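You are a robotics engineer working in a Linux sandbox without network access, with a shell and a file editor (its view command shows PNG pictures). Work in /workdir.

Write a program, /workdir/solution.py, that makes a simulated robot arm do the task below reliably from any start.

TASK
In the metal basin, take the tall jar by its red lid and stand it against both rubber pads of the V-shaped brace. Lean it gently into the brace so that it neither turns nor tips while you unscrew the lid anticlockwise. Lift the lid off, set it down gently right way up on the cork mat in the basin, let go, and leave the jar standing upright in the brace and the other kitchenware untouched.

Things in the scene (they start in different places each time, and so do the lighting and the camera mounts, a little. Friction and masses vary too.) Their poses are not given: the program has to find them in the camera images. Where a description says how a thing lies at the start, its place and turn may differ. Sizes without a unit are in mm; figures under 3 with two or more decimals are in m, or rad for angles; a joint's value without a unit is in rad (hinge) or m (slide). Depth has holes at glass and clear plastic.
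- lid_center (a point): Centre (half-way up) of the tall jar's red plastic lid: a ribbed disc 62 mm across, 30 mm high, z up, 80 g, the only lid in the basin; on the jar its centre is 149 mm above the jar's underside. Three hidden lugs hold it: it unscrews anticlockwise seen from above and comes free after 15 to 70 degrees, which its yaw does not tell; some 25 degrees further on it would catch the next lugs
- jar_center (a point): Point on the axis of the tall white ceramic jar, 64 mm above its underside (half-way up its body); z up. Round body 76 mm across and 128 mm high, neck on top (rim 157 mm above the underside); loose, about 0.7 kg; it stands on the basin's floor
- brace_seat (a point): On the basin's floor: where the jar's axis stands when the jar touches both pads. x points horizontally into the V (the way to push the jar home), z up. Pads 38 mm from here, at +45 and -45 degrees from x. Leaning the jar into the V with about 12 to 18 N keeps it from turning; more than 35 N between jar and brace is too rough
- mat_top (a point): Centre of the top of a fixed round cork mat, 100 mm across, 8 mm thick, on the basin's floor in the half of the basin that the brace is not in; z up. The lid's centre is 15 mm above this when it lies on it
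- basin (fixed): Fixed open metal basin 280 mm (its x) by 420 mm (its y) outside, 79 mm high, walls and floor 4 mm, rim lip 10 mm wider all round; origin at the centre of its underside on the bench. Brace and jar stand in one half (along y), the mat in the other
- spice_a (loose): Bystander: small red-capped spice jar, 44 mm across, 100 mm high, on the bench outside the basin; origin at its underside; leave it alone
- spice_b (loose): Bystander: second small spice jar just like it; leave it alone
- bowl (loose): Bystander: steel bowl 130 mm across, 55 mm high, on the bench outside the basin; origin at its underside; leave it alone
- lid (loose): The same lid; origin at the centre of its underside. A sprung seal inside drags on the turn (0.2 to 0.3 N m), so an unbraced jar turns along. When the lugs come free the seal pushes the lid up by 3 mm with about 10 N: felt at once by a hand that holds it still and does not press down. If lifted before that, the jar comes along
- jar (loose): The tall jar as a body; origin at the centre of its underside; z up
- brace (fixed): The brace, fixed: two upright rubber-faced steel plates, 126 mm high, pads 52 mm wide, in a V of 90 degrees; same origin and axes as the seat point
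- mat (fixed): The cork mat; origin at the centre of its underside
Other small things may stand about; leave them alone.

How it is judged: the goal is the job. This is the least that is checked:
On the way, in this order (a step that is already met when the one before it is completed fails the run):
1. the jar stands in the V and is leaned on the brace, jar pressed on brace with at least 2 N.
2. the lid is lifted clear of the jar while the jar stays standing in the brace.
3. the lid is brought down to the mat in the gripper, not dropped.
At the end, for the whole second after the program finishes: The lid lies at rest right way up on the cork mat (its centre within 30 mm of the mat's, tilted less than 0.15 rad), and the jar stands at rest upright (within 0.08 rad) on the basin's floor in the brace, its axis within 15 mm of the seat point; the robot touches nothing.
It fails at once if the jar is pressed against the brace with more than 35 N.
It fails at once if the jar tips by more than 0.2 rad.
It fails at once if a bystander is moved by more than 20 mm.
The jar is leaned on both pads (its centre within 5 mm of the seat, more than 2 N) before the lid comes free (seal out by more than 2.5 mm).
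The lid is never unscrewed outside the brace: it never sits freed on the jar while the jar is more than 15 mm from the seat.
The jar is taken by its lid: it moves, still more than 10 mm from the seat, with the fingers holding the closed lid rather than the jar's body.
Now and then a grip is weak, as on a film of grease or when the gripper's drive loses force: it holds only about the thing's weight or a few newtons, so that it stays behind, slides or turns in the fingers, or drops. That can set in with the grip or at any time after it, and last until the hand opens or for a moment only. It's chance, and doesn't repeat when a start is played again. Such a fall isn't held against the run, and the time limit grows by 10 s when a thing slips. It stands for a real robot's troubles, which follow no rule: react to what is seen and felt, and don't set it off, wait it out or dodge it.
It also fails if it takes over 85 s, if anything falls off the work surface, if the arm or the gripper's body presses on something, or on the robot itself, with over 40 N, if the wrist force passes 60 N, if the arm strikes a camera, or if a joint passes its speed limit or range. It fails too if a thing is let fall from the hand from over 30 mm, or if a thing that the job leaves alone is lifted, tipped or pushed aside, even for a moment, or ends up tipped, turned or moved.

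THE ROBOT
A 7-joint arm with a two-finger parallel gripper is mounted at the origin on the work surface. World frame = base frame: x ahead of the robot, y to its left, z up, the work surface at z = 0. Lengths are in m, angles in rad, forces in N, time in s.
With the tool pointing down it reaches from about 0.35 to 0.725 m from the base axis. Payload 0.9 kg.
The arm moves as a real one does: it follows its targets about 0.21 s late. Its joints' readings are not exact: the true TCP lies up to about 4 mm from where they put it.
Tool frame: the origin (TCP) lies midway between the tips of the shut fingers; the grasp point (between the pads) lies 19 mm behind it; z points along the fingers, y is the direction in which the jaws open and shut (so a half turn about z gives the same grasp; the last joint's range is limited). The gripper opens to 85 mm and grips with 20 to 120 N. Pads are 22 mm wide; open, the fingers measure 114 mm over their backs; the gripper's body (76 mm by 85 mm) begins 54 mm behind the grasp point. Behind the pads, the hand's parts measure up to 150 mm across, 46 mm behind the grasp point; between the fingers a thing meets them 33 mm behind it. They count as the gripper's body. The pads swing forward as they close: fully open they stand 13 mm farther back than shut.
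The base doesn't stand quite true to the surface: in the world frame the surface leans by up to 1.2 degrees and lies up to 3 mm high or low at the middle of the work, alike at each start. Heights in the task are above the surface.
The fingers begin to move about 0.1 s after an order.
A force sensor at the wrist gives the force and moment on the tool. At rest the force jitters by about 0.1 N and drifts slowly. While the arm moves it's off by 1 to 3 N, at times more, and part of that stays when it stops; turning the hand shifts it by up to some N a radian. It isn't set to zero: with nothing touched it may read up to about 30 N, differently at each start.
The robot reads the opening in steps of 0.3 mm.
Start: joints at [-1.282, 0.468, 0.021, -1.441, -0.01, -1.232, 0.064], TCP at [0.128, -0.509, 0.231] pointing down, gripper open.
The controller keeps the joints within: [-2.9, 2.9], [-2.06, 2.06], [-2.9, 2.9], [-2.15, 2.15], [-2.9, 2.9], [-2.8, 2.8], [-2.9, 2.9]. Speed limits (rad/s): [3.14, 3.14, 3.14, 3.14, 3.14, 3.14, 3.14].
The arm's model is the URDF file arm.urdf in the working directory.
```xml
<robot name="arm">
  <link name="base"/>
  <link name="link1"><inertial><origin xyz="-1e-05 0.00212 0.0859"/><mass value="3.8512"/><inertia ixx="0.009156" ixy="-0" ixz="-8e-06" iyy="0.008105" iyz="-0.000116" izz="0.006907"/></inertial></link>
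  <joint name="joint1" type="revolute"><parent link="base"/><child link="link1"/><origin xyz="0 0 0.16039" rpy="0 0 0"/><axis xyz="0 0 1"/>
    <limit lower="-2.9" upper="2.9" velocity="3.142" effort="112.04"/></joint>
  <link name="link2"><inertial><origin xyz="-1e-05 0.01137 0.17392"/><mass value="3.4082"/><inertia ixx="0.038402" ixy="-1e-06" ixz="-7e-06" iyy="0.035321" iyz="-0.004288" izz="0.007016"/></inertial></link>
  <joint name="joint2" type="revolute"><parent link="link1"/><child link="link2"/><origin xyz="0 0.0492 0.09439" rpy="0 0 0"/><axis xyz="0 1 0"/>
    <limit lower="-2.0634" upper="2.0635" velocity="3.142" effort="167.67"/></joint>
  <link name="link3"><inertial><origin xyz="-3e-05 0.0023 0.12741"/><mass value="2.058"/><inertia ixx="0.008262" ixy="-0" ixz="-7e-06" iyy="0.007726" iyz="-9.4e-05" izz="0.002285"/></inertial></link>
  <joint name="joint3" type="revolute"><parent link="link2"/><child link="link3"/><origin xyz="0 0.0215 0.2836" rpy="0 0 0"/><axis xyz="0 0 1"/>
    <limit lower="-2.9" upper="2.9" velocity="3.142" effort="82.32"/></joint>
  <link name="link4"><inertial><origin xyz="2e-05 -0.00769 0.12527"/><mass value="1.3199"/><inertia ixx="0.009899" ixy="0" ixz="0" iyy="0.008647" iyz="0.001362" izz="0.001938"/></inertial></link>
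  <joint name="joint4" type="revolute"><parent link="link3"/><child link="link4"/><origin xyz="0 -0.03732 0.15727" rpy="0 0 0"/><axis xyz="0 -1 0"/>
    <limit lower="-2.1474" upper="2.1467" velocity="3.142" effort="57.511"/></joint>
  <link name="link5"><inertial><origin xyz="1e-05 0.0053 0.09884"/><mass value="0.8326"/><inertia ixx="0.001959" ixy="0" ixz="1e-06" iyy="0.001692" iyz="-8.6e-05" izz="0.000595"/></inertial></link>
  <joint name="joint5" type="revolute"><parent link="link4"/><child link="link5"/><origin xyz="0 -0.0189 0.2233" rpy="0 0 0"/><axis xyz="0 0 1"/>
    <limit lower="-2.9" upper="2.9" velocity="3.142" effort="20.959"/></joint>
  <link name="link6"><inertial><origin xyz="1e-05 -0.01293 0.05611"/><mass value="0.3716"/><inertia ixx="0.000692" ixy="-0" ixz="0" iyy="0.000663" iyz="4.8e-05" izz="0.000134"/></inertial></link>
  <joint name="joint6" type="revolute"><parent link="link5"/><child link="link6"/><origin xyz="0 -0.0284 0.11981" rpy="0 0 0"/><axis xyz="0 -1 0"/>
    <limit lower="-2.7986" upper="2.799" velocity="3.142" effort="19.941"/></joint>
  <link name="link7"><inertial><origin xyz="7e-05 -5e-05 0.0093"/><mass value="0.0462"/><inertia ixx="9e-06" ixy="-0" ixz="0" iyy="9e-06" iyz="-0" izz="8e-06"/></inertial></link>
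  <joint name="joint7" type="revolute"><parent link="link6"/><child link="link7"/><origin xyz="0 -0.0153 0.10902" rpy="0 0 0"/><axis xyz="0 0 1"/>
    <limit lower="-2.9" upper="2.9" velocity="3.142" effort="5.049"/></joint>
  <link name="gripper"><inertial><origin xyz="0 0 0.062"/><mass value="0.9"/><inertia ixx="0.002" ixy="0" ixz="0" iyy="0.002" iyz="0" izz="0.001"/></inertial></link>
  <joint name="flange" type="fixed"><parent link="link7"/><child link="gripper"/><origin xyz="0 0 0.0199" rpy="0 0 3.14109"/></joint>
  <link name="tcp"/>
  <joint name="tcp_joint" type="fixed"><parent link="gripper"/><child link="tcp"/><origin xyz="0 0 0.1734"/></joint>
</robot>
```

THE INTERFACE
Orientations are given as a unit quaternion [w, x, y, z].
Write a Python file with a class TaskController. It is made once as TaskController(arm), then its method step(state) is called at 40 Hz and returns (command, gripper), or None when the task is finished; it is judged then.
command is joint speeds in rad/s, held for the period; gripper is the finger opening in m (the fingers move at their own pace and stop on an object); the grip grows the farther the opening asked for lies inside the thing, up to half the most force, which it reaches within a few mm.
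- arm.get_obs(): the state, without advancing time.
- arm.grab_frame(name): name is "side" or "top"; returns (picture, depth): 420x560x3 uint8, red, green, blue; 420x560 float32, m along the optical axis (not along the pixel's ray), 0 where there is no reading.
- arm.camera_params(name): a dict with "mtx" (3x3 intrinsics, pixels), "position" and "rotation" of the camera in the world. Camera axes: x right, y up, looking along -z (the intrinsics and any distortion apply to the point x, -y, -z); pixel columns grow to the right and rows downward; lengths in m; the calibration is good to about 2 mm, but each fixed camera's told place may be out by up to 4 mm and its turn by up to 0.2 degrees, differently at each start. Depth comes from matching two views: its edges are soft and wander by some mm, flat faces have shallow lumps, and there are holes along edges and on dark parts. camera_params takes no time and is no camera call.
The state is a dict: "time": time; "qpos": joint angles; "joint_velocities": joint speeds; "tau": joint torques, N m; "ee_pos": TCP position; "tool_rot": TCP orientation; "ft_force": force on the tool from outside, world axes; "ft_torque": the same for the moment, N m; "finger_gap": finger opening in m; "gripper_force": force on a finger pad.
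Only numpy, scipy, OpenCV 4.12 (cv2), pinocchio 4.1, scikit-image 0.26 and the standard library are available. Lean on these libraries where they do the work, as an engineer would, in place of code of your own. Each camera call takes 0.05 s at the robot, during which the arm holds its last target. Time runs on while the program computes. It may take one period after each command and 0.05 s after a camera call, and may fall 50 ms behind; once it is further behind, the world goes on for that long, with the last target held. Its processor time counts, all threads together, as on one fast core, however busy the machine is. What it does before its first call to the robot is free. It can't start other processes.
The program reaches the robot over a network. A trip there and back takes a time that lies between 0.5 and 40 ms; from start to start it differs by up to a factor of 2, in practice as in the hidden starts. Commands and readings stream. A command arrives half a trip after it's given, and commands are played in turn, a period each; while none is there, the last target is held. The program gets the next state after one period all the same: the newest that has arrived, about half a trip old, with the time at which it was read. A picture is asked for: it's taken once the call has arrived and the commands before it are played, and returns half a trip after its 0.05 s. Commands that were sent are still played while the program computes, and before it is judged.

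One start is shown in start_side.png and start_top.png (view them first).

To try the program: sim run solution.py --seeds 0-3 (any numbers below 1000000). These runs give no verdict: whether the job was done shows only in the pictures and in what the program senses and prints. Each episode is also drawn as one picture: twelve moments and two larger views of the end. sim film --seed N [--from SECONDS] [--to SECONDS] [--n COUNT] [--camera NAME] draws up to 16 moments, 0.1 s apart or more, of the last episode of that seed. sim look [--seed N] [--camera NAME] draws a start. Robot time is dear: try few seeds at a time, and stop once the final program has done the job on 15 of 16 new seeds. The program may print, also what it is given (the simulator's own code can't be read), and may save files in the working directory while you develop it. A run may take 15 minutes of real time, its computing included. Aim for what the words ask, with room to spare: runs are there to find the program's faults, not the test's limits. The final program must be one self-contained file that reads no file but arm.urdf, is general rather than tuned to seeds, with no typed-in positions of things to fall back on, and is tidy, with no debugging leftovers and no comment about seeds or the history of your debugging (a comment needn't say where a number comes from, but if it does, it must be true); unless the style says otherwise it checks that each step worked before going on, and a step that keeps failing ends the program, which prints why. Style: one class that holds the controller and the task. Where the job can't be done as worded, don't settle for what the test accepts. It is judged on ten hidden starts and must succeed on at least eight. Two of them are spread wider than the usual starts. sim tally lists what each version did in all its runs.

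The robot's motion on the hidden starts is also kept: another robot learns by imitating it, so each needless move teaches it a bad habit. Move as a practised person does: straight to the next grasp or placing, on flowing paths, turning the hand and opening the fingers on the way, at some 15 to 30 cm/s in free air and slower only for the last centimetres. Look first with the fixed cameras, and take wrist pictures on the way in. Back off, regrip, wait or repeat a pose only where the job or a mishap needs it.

View /workdir/start_side.png

View /workdir/start_top.png

```bash
cd /workdir; ls -la; sim --help; cat arm.urdf | head -5; nproc; python -c "import sys; print(sys.version)"
```

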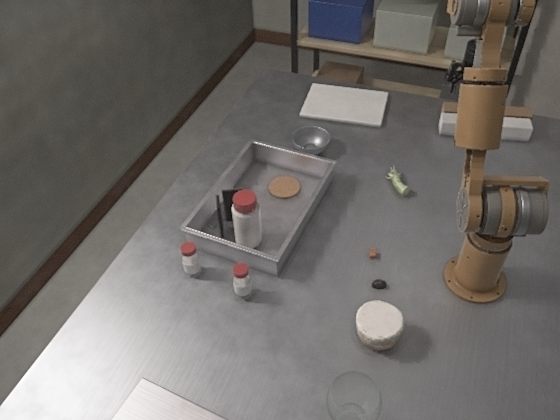

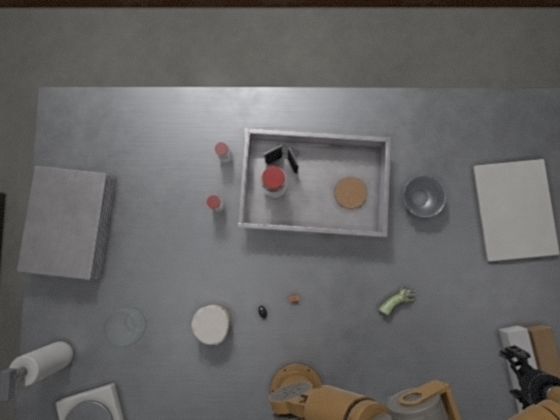

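```text
total 568
drwxr-xr-x  3 agent agent   4096 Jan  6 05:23 .
drwxr-xr-x 23 root  root    4096 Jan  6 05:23 ..
-rw-r--r--  1 agent agent   3454 Jan  1  1970 arm.urdf
drwxr-xr-x  2 agent agent   4096 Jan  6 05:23 pics
-rw-r--r--  1 agent agent 287162 Jan  1  1970 start_side.png
-rw-r--r--  1 agent agent 272340 Jan  1  1970 start_top.png
usage: sim [-h] {run,look,film,tally} ...

positional arguments:
  {run,look,film,tally}

options:
  -h, --help            show this help message and exit
<robot name="arm">
  <link name="base"/>
  <link name="link1"><inertial><origin xyz="-1e-05 0.00212 0.0859"/><mass value="3.8512"/><inertia ixx="0.009156" ixy="-0" ixz="-8e-06" iyy="0.008105" iyz="-0.000116" izz="0.006907"/></inertial></link>
  <joint name="joint1" type="revolute"><parent link="base"/><child link="link1"/><origin xyz="0 0 0.16039" rpy="0 0 0"/><axis xyz="0 0 1"/>
    <limit lower="-2.9" upper="2.9" velocity="3.142" effort="112.04"/></joint>
4
3.13.15 (main, Aug  5 2026, 12:25:43) [GCC 15.3.0]
```

```bash
cd /workdir; sim run --help; sim look --help; sim film --help; sim tally --help; ls pics; sim tally
```

```text
usage: sim run [-h] [--seeds SEEDS] [--film] program

positional arguments:
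  program

options:
  -h, --help     show this help message and exit
  --seeds SEEDS
  --film
usage: sim look [-h] [--seed SEED] [--camera CAMERA]

options:
  -h, --help       show this help message and exit
  --seed SEED
  --camera CAMERA
usage: sim film [-h] [--seed SEED] [--from START] [--to STOP] [--n N]
                [--camera CAMERA]

options:
  -h, --help       show this help message and exit
  --seed SEED
  --from START
  --to STOP
  --n N
  --camera CAMERA
usage: sim tally [-h] [program]

positional arguments:
  program

options:
  -h, --help  show this help message and exit
no runs yet
```

```bash
cd /workdir; mkdir -p data; cat > cap.py <<'E'
import numpy as np, pickle, time, os
class TaskController:
    def __init__(s, arm):
        s.arm=arm; s.n=0; s.states=[]
    def step(s, st):
        s.states.append(st); s.n+=1
        if s.n==1:
            s.d={}
            for c in ("top","side"):
                s.d[c]=dict(frames=[s.arm.grab_frame(c) for _ in range(3)], par=s.arm.camera_params(c))
        if s.n>5:
            s.d['states']=s.states
            k=len(os.listdir('/workdir/data'))
            pickle.dump(s.d,open('/workdir/data/c%02d.pkl'%k,'wb'))
            print(k, st, s.d['top']['par'], s.d['side']['par'])
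            return None
        return np.zeros(7), 0.085
E
time sim run cap.py --seeds 0-0; ls data pics
```

```text
seed 0: ran (1.88 s)
  peaks (forces smoothed over 0.04 s; joint_speed as a share of its limit): {'wrist_N': 0.1, 'joint_speed': 0.0}
  printed:
    0 {'time': 0.5583, 'qpos': array([-1.28159815,  0.46904434,  0.02055966, -1.44131719, -0.00967726,
           -1.23199617,  0.06440875]), 'joint_velocities': array([ 0.0008356 , -0.00221815, -0.00045362, -0.00254457,  0.00021449,
            0.00221318,  0.00066012]), 'tau': array([-1.40136515e-01, -2.13968917e+01, -1.01916725e+00,  1.03917220e+01,
           -4.92524889e-01, -1.99080320e-02,  5.60442433e-03]), 'ee_pos': array([ 0.12834609, -0.50905077,  0.23093702]), 'tool_rot': array([-2.56574125e-04,  7.88782331e-01, -6.14672529e-01, -2.27271928e-04]), 'ft_force': array([  5.4263148 ,  10.43141547, -17.7698172 ]), 'ft_torque': array([ 0.3587413 , -0.01638906,  0.09778409]), 'gripper_force': 0.0, 'finger_gap': 0.085412} {'mtx': array([[406.30550484,   0.        , 280.23512545],
           [  0.        , 406.30550484, 208.67033044],
           [  0.        ,   0.        ,   1.        ]]), 'position': array([0.38848871, 0.02225383, 1.24365282]), 'rotation': array([-0.70356989, -0.0450093 ,  0.04673152,  0.70765792])} {'mtx': array([[524.74022474,   0.        , 284.88881037],
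           [  0.        , 524.74022474, 214.84216282],
           [  0.        ,   0.        ,   1.        ]]), 'position': array([0.14152454, 0.98539179, 1.08983541]), 'rotation': array([-0.18164467, -0.07501066,  0.39008243,  0.8995634 ])}
seed 0 drawn, picture: /workdir/pics/film_1_0.png
1 run
data:
c00.pkl

pics:
film_1_0.png

real	0m5.041s
user	0m0.021s
sys	0m0.004s
```

```bash
cd /workdir; sim run cap.py --seeds 1-11 | grep -E "^seed.*ran|position" | cut -c1-400; ls data; cat > view.py <<'E'
import pickle,numpy as np,cv2,glob
fs=sorted(glob.glob('data/c*.pkl'))
for c in ('top','side'):
    ims=[pickle.load(open(f,'rb'))[c]['frames'][0][0][...,::-1] for f in fs[:12]]
    cv2.imwrite(f'pics/all_{c}.png',np.vstack([np.hstack(ims[i:i+3]) for i in range(0,12,3)]))
E
python view.py
```

View /workdir/pics/all_top.png

View /workdir/pics/all_side.png

```text
seed 1: ran (1.93 s)
           [  0.        ,   0.        ,   1.        ]]), 'position': array([0.37329526, 0.0320715 , 1.26619249]), 'rotation': array([-0.69822966, -0.04934034,  0.04875963,  0.712505  ])} {'mtx': array([[524.74022474,   0.        , 284.88881037],
           [  0.        ,   0.        ,   1.        ]]), 'position': array([0.14093443, 0.99992866, 1.10400951]), 'rotation': array([-0.16195071, -0.0818438 ,  0.38580403,  0.90456001])}
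seed 2: ran (1.85 s)
           [  0.        ,   0.        ,   1.        ]]), 'position': array([0.38294921, 0.04998328, 1.26933618]), 'rotation': array([ 0.711262  ,  0.03781216, -0.05635583, -0.69964322])} {'mtx': array([[524.74022474,   0.        , 284.88881037],
           [  0.        ,   0.        ,   1.        ]]), 'position': array([0.13650219, 1.0026279 , 1.12538137]), 'rotation': array([-0.17955874, -0.07925124,  0.38728494,  0.90082644])}
seed 3: ran (1.91 s)
           [  0.        ,   0.        ,   1.        ]]), 'position': array([0.39620182, 0.03306052, 1.27076296]), 'rotation': array([ 0.71416607,  0.04032628, -0.03321935, -0.6980237 ])} {'mtx': array([[524.74022474,   0.        , 284.88881037],
           [  0.        ,   0.        ,   1.        ]]), 'position': array([0.12111791, 1.0073289 , 1.0894421 ]), 'rotation': array([-0.17528524, -0.07744108,  0.40039366,  0.89608196])}
seed 4: ran (1.88 s)
           [  0.        ,   0.        ,   1.        ]]), 'position': array([0.37391079, 0.01925899, 1.27046003]), 'rotation': array([ 0.70967367,  0.05523722, -0.04479616, -0.70093184])} {'mtx': array([[524.74022474,   0.        , 284.88881037],
           [  0.        ,   0.        ,   1.        ]]), 'position': array([0.15655643, 0.9734742 , 1.11860828]), 'rotation': array([-0.16175518, -0.06979984,  0.38194917,  0.90723651])}
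seed 5: ran (1.89 s)
           [  0.        ,   0.        ,   1.        ]]), 'position': array([0.38227149, 0.04456731, 1.2576044 ]), 'rotation': array([-0.70079086, -0.03780853,  0.05043315,  0.71057666])} {'mtx': array([[524.74022474,   0.        , 284.88881037],
           [  0.        ,   0.        ,   1.        ]]), 'position': array([0.12502939, 0.99681374, 1.10823161]), 'rotation': array([-0.16290301, -0.08570279,  0.39138435,  0.9016296 ])}
seed 6: ran (1.84 s)
           [  0.        ,   0.        ,   1.        ]]), 'position': array([0.4103148 , 0.01807026, 1.2587826 ]), 'rotation': array([ 0.7102095 ,  0.03938625, -0.04029648, -0.7017317 ])} {'mtx': array([[524.74022474,   0.        , 284.88881037],
           [  0.        ,   0.        ,   1.        ]]), 'position': array([0.14241396, 0.98407702, 1.10152837]), 'rotation': array([-0.17678438, -0.07101675,  0.39420605,  0.89905812])}
seed 7: ran (1.9 s)
           [  0.        ,   0.        ,   1.        ]]), 'position': array([0.370712  , 0.02370134, 1.24967211]), 'rotation': array([ 0.71513394,  0.05493067, -0.04446826, -0.69540538])} {'mtx': array([[524.74022474,   0.        , 284.88881037],
           [  0.        ,   0.        ,   1.        ]]), 'position': array([0.12343678, 0.9800184 , 1.10892246]), 'rotation': array([-0.16542375, -0.08395558,  0.37742701,  0.90726804])}
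seed 8: ran (1.85 s)
           [  0.        ,   0.        ,   1.        ]]), 'position': array([0.40429441, 0.04214234, 1.26061201]), 'rotation': array([ 0.71468186,  0.03039653, -0.04877577, -0.69708451])} {'mtx': array([[524.74022474,   0.        , 284.88881037],
           [  0.        ,   0.        ,   1.        ]]), 'position': array([0.15641074, 0.98815096, 1.12714344]), 'rotation': array([-0.16834032, -0.07428879,  0.38451208,  0.90459559])}
seed 9: ran (1.84 s)
           [  0.        ,   0.        ,   1.        ]]), 'position': array([0.38132993, 0.0309124 , 1.26995594]), 'rotation': array([-0.69613089, -0.04782128,  0.04978462,  0.71458827])} {'mtx': array([[524.74022474,   0.        , 284.88881037],
           [  0.        ,   0.        ,   1.        ]]), 'position': array([0.15484303, 1.00128102, 1.11326573]), 'rotation': array([-0.18452928, -0.0719644 ,  0.38604467,  0.90096592])}
seed 10: ran (1.94 s)
           [  0.        ,   0.        ,   1.        ]]), 'position': array([0.40884063, 0.02419973, 1.27632222]), 'rotation': array([ 0.71522259,  0.02869357, -0.03486878, -0.69743637])} {'mtx': array([[524.74022474,   0.        , 284.88881037],
           [  0.        ,   0.        ,   1.        ]]), 'position': array([0.15848423, 1.00251874, 1.12763165]), 'rotation': array([-0.18026472, -0.06847875,  0.38686964,  0.90174673])}
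seed 11: ran (1.88 s)
           [  0.        ,   0.        ,   1.        ]]), 'position': array([0.38023953, 0.02462213, 1.27597793]), 'rotation': array([-0.70299906, -0.05134205,  0.04144972,  0.70812303])} {'mtx': array([[524.74022474,   0.        , 284.88881037],
           [  0.        ,   0.        ,   1.        ]]), 'position': array([0.14727237, 0.98349972, 1.13025116]), 'rotation': array([-0.16576172, -0.07279945,  0.37399439,  0.90958864])}
c00.pkl
c01.pkl
c02.pkl
c03.pkl
c04.pkl
c05.pkl
c06.pkl
c07.pkl
c08.pkl
c09.pkl
c10.pkl
c11.pkl
```

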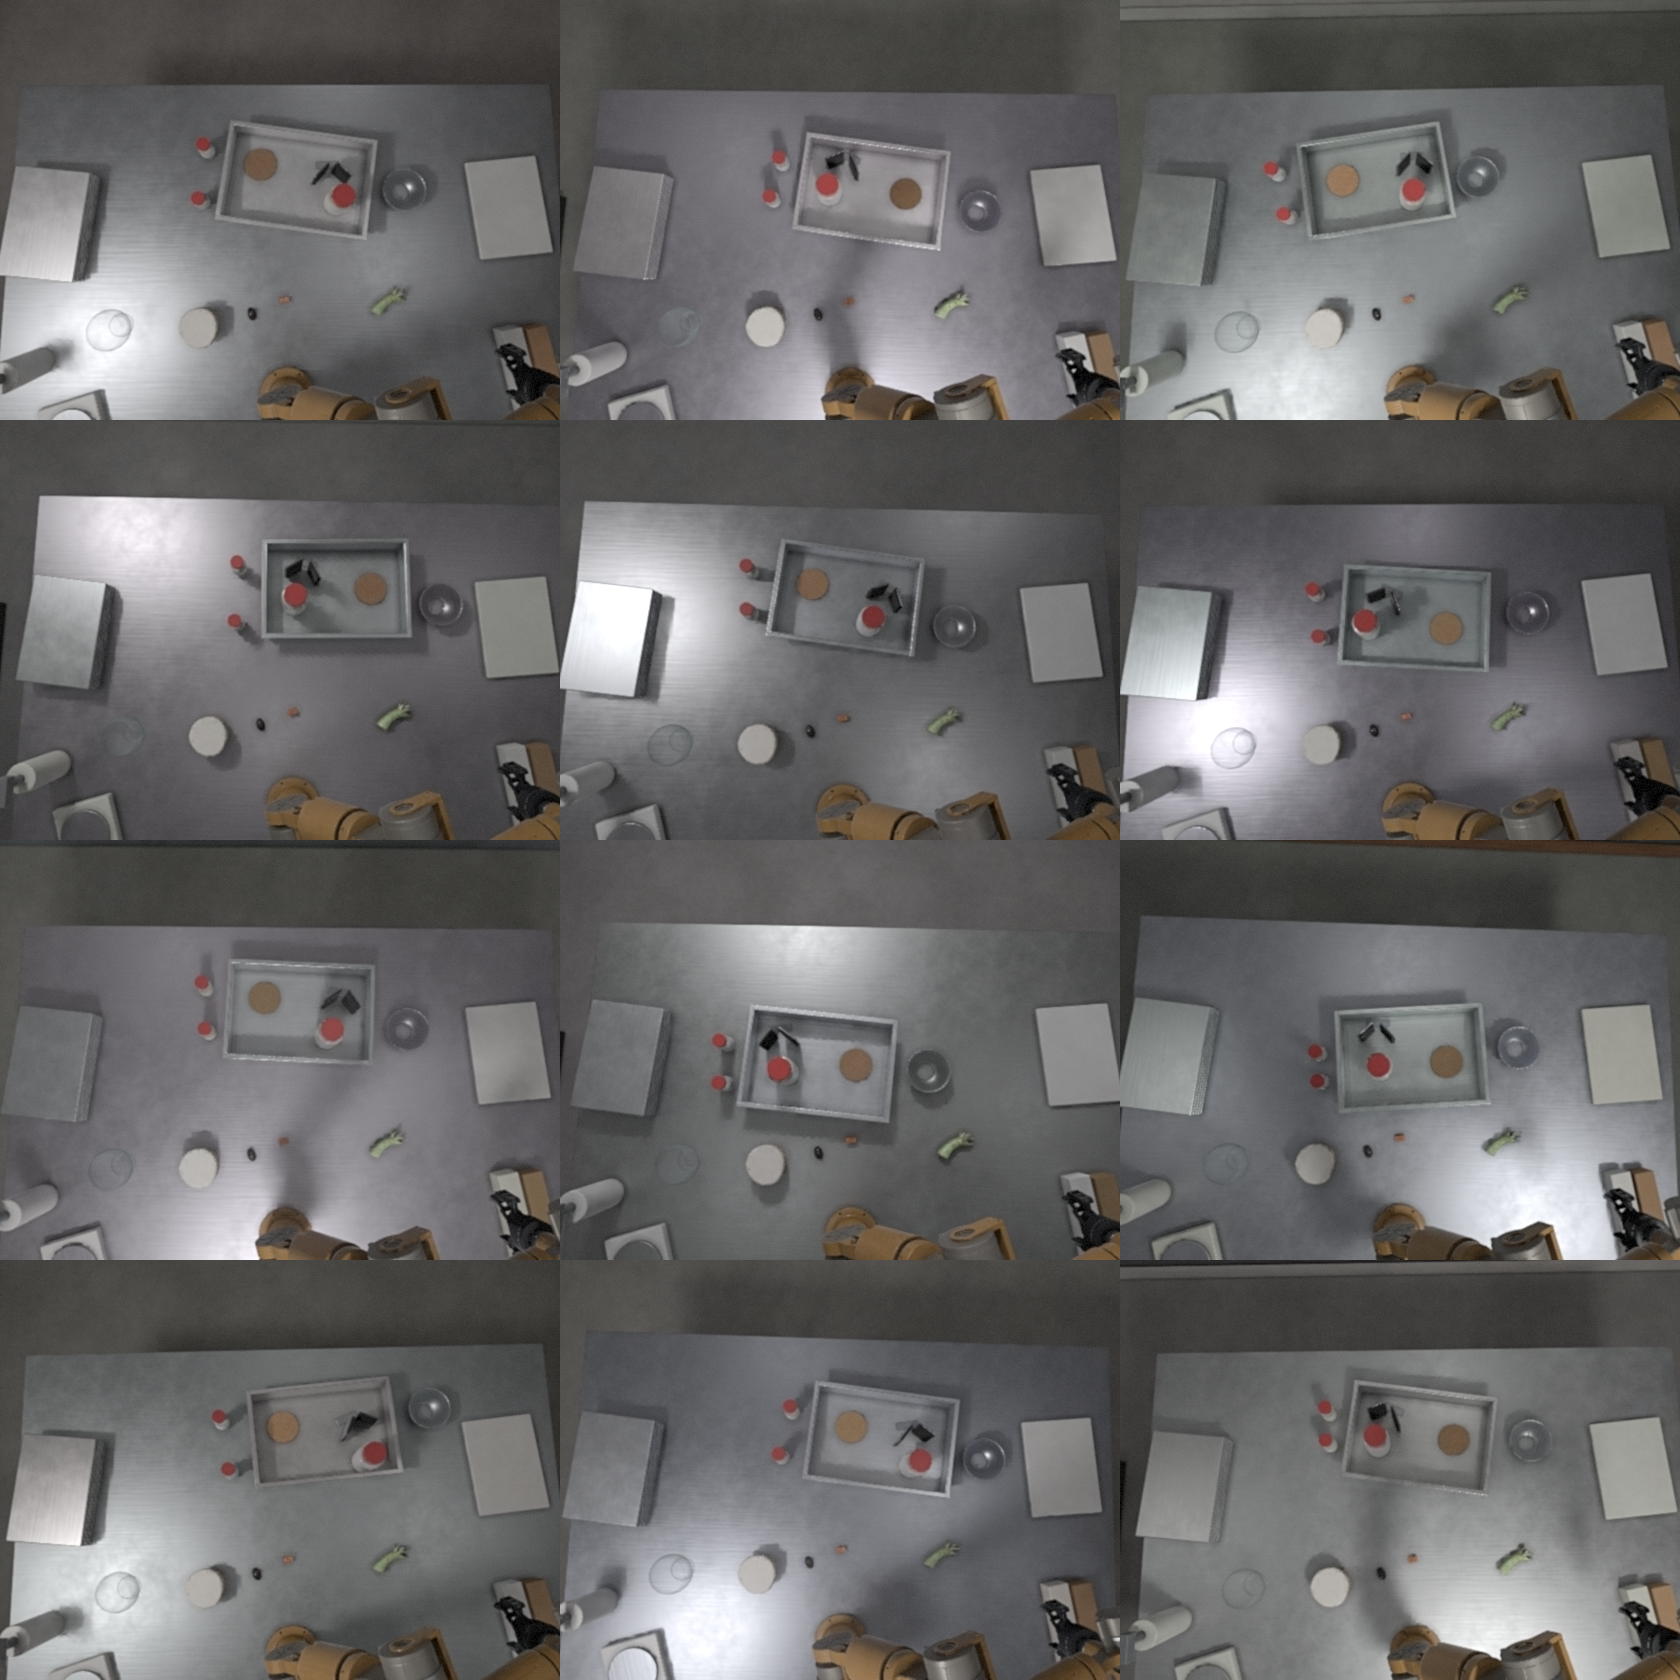

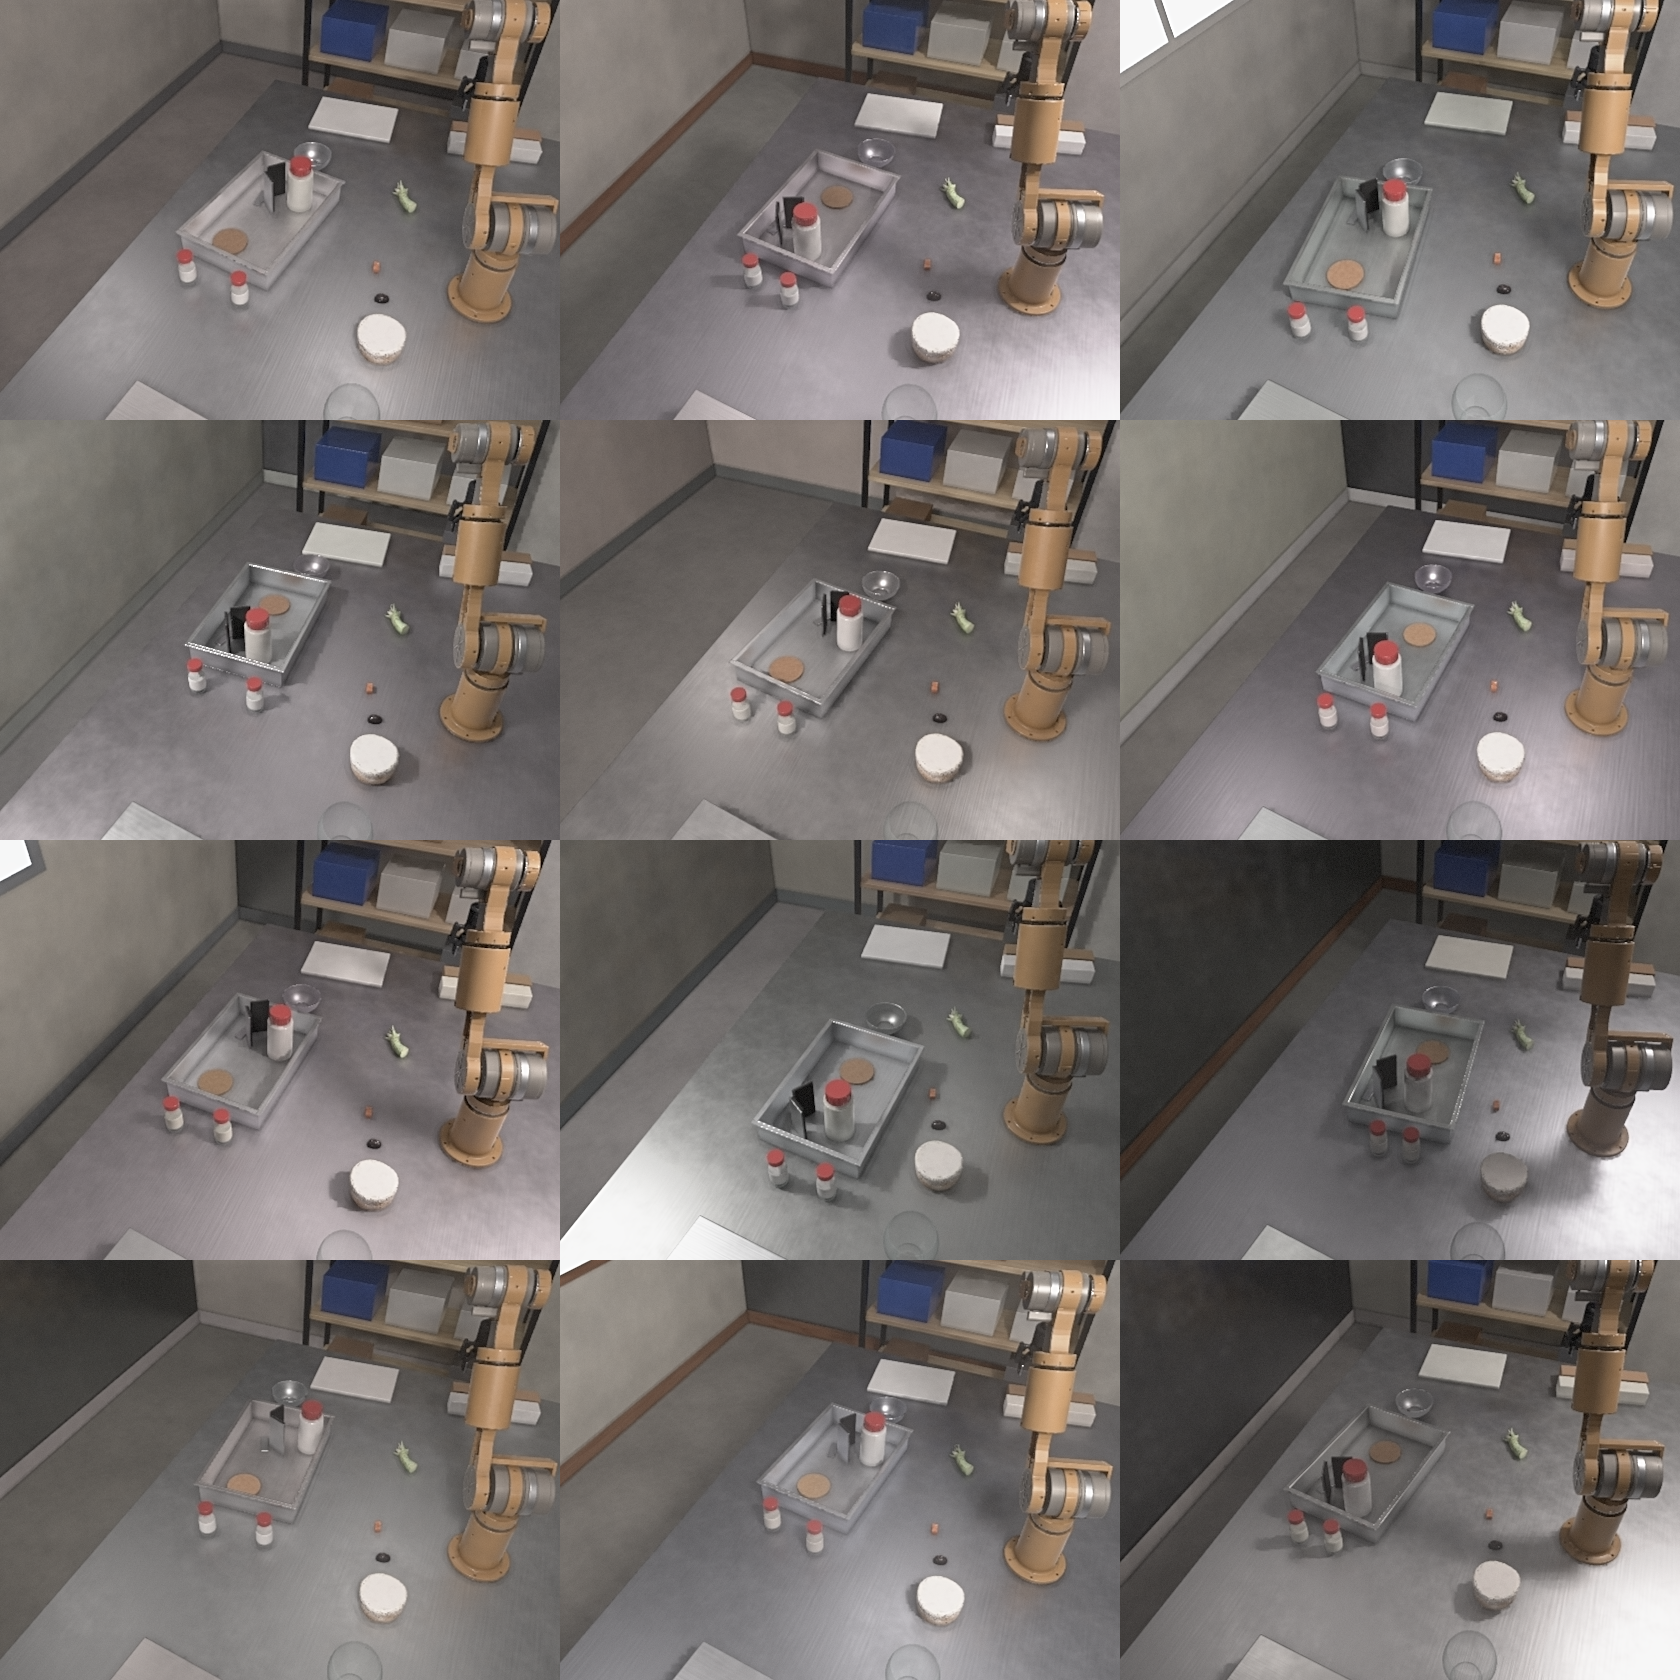

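```bash
cd /workdir; cat > zoom.py <<'E'
import pickle,numpy as np,cv2,glob,sys
from scipy.spatial.transform import Rotation as Rot
def cloud(par,d):
    K=par['mtx'];R=Rot.from_quat(par['rotation'],scalar_first=True).as_matrix()
    v,u=np.indices(d.shape)
    P=np.stack([(u-K[0,2])/K[0,0]*d,-(v-K[1,2])/K[1,1]*d,-d],-1)
    return P@R.T+par['position']
def proj(par,p):
    K=par['mtx'];R=Rot.from_quat(par['rotation'],scalar_first=True).as_matrix()
    q=(p-par['position'])@R
    return np.stack([K[0,2]+K[0,0]*q[...,0]/-q[...,2],K[1,2]-K[1,1]*q[...,1]/-q[...,2]],-1)
if __name__=='__main__':
  fs=sorted(glob.glob('data/c*.pkl'))
  rows=[]
  for i in map(int,sys.argv[1:]):
    D=pickle.load(open(fs[i],'rb'))
    im,d=D['top']['frames'][0];P=cloud(D['top']['par'],d)
    r=im.astype(int);m=(r[...,0]>1.8*r[...,1])&(P[...,2]>.14)&(P[...,0]>.3)&(d>0)
    c=np.median(P[m],0);print(i,c,[np.abs(D['top']['frames'][0][1]-D['top']['frames'][1][1])[100:200,200:300].mean()])
    row=[]
    for cam in('top','side'):
        im,d=D[cam]['frames'][0];P=cloud(D[cam]['par'],d)
        u,v=proj(D[cam]['par'],c+[.05,0,-.08]).astype(int);w=45
        s=np.s_[v-w:v+w,u-w:u+w]
        h=cv2.applyColorMap(np.clip((P[...,2]+.02)/.21*255,0,255).astype('u1'),cv2.COLORMAP_TURBO);h[d==0]=0
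        row+=[cv2.resize(x[s],None,fx=5,fy=5,interpolation=cv2.INTER_NEAREST) for x in(im[...,::-1],h)]
    rows.append(np.hstack(row))
  cv2.imwrite('pics/z.png',np.vstack(rows))
E
python zoom.py 0 1 8 9
```

View /workdir/pics/z.png

```text
0 [ 0.56428862 -0.14912535  0.17093113] [np.float32(0.020548489)]
1 [0.59968608 0.07444701 0.16707938] [np.float32(0.03672658)]
8 [0.48218145 0.07420522 0.16689731] [np.float32(0.025967754)]
9 [ 0.57343853 -0.23502433  0.16881517] [np.float32(0.026710682)]
```

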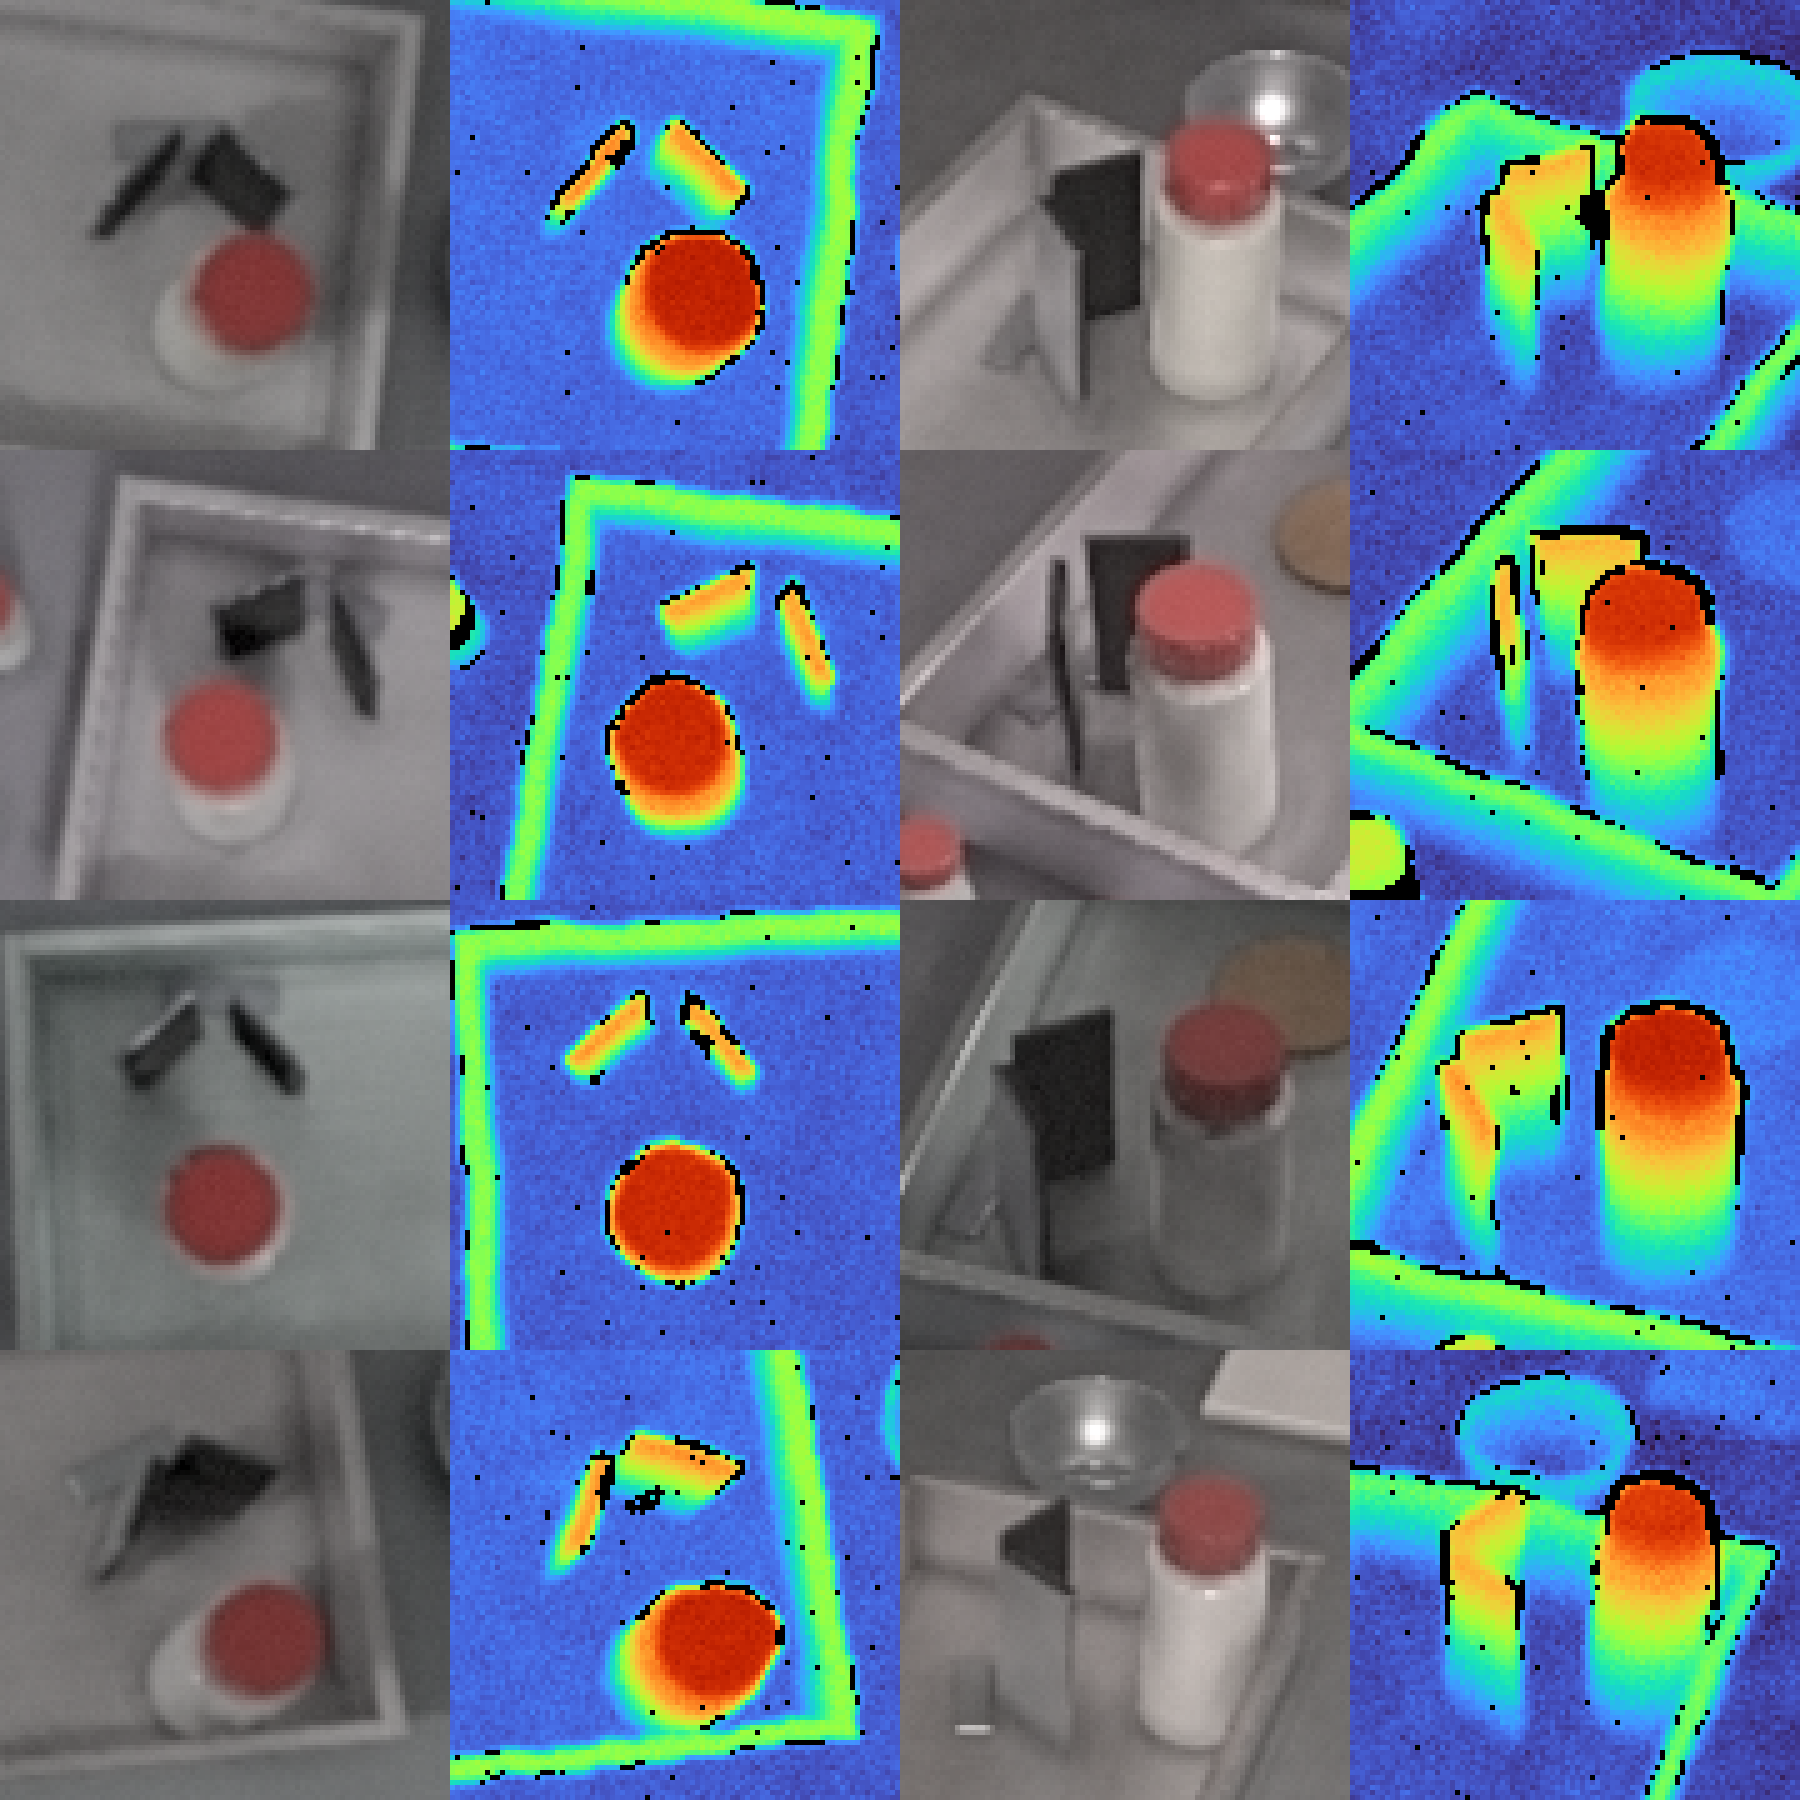

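```bash
cd /workdir; cat > geo.py <<'E'
from zoom import *
import matplotlib
E
python -c "import matplotlib; print(matplotlib.__version__)"; cat > geo.py <<'E'
from zoom import *
np.set_printoptions(precision=4,suppress=True,linewidth=200)
fs=sorted(glob.glob('data/c*.pkl'))
tiles=[]
for i,f in enumerate(fs):
    D=pickle.load(open(f,'rb'));out=[]
    T=np.full((400,400,3),255,'u1')
    for cam in('top','side'):
        im,d=D[cam]['frames'][0];P=cloud(D[cam]['par'],d)
        m=(d>0)&(P[...,0]>.2)&(P[...,0]<.8)&(abs(P[...,1])<.5)&(abs(P[...,2])<.03)
        Q=P[m];A=np.c_[Q[:,0]-.55,Q[:,1],np.ones(len(Q))];w=np.ones(len(Q),bool)
        for t in(.01,.005,.004,.003,.003):
            c=np.linalg.lstsq(A[w],Q[w,2],rcond=None)[0];w=abs(A@c-Q[:,2])<t
        H=P[...,2]-((P[...,0]-.55)*c[0]+P[...,1]*c[1]+c[2])
        r=im.astype(int);m=(r[...,0]>1.5*r[...,1])&(H>.158)&(H<.18)&(P[...,0]>.3)&(d>0)
        l=P[m].mean(0)
        out+=[c,l[:2],round(np.median(H[m]),4)]
        if cam=='top':
            l0=l
            if i<4:
                h=cv2.applyColorMap(np.clip((H+.01)/.025*255,0,255).astype('u1'),cv2.COLORMAP_TURBO);cv2.imwrite(f'pics/h{i}.png',h)
        m=(H>.09)&(H<.14)&(d>0)
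        for p in P[m]:
            u,v=int(200-(p[1]-l0[1])*1600),int(320-(p[0]-l0[0])*1600)
            if 0<=u<400 and 0<=v<400: cv2.circle(T,(u,v),1,(255,0,0) if cam=='top' else (0,0,255),-1)
    tiles.append(T)
    print(i,*out)
cv2.imwrite('pics/z.png',np.vstack([np.hstack(tiles[i:i+4]) for i in(0,4,8)]))
h=[cv2.imread(f'pics/h{i}.png') for i in range(4)];cv2.imwrite('pics/h.png',np.vstack([np.hstack(h[:2]),np.hstack(h[2:])]))
E
python geo.py
```

View /workdir/pics/z.png

View /workdir/pics/h.png

```text
0 [0.0105 0.0009 0.0035] [ 0.5644 -0.1489] 0.1674 [ 0.0072 -0.0008 -0.0042] [ 0.5593 -0.1442] 0.1665
1 [ 0.0088 -0.0011  0.    ] [0.5994 0.0739] 0.1664 [ 0.0076  0.0004 -0.004 ] [0.6021 0.0832] 0.1665
2 [ 0.01    0.0048 -0.0009] [ 0.5788 -0.0048] 0.1661 [ 0.0104 -0.0009  0.0019] [ 0.5785 -0.0033] 0.1646
3 [ 0.0117 -0.0034 -0.    ] [0.6073 0.0065] 0.1671 [ 0.0092 -0.0061  0.0078] [0.6046 0.018 ] 0.1654
4 [ 0.0135 -0.0003 -0.0004] [ 0.5657 -0.0668] 0.1669 [ 0.0138 -0.001  -0.001 ] [ 0.568  -0.0586] 0.1648
5 [ 0.0089 -0.     -0.0003] [0.5416 0.1194] 0.1663 [ 0.0107 -0.0003  0.0037] [0.5422 0.1289] 0.166
6 [ 0.0115 -0.0042  0.0007] [ 0.589  -0.1234] 0.1669 [ 0.0136 -0.0027  0.0073] [ 0.5889 -0.111 ] 0.1659
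7 [ 0.0089 -0.0001 -0.0024] [0.4654 0.2055] 0.168 [ 0.0072 -0.0007  0.0029] [0.4672 0.2154] 0.1661
8 [0.0069 0.0003 0.    ] [0.4823 0.0739] 0.1671 [ 0.0058 -0.0033  0.0038] [0.4787 0.0792] 0.1667
9 [ 0.012  -0.0016  0.0027] [ 0.572  -0.2351] 0.1652 [ 0.0085  0.0011 -0.0041] [ 0.5693 -0.2235] 0.1644
10 [0.0102 0.001  0.0016] [ 0.5384 -0.2031] 0.1667 [ 0.008   0.0002 -0.0012] [ 0.5371 -0.1897] 0.1661
11 [ 0.009  -0.0015  0.0005] [0.6209 0.1105] 0.1668 [ 0.0091 -0.0005  0.0059] [0.6276 0.1204] 0.1661
Traceback (most recent call last):
  File "<string>", line 1, in <module>
    import matplotlib; print(matplotlib.__version__)
    ^^^^^^^^^^^^^^^^^
ModuleNotFoundError: No module named 'matplotlib'
```

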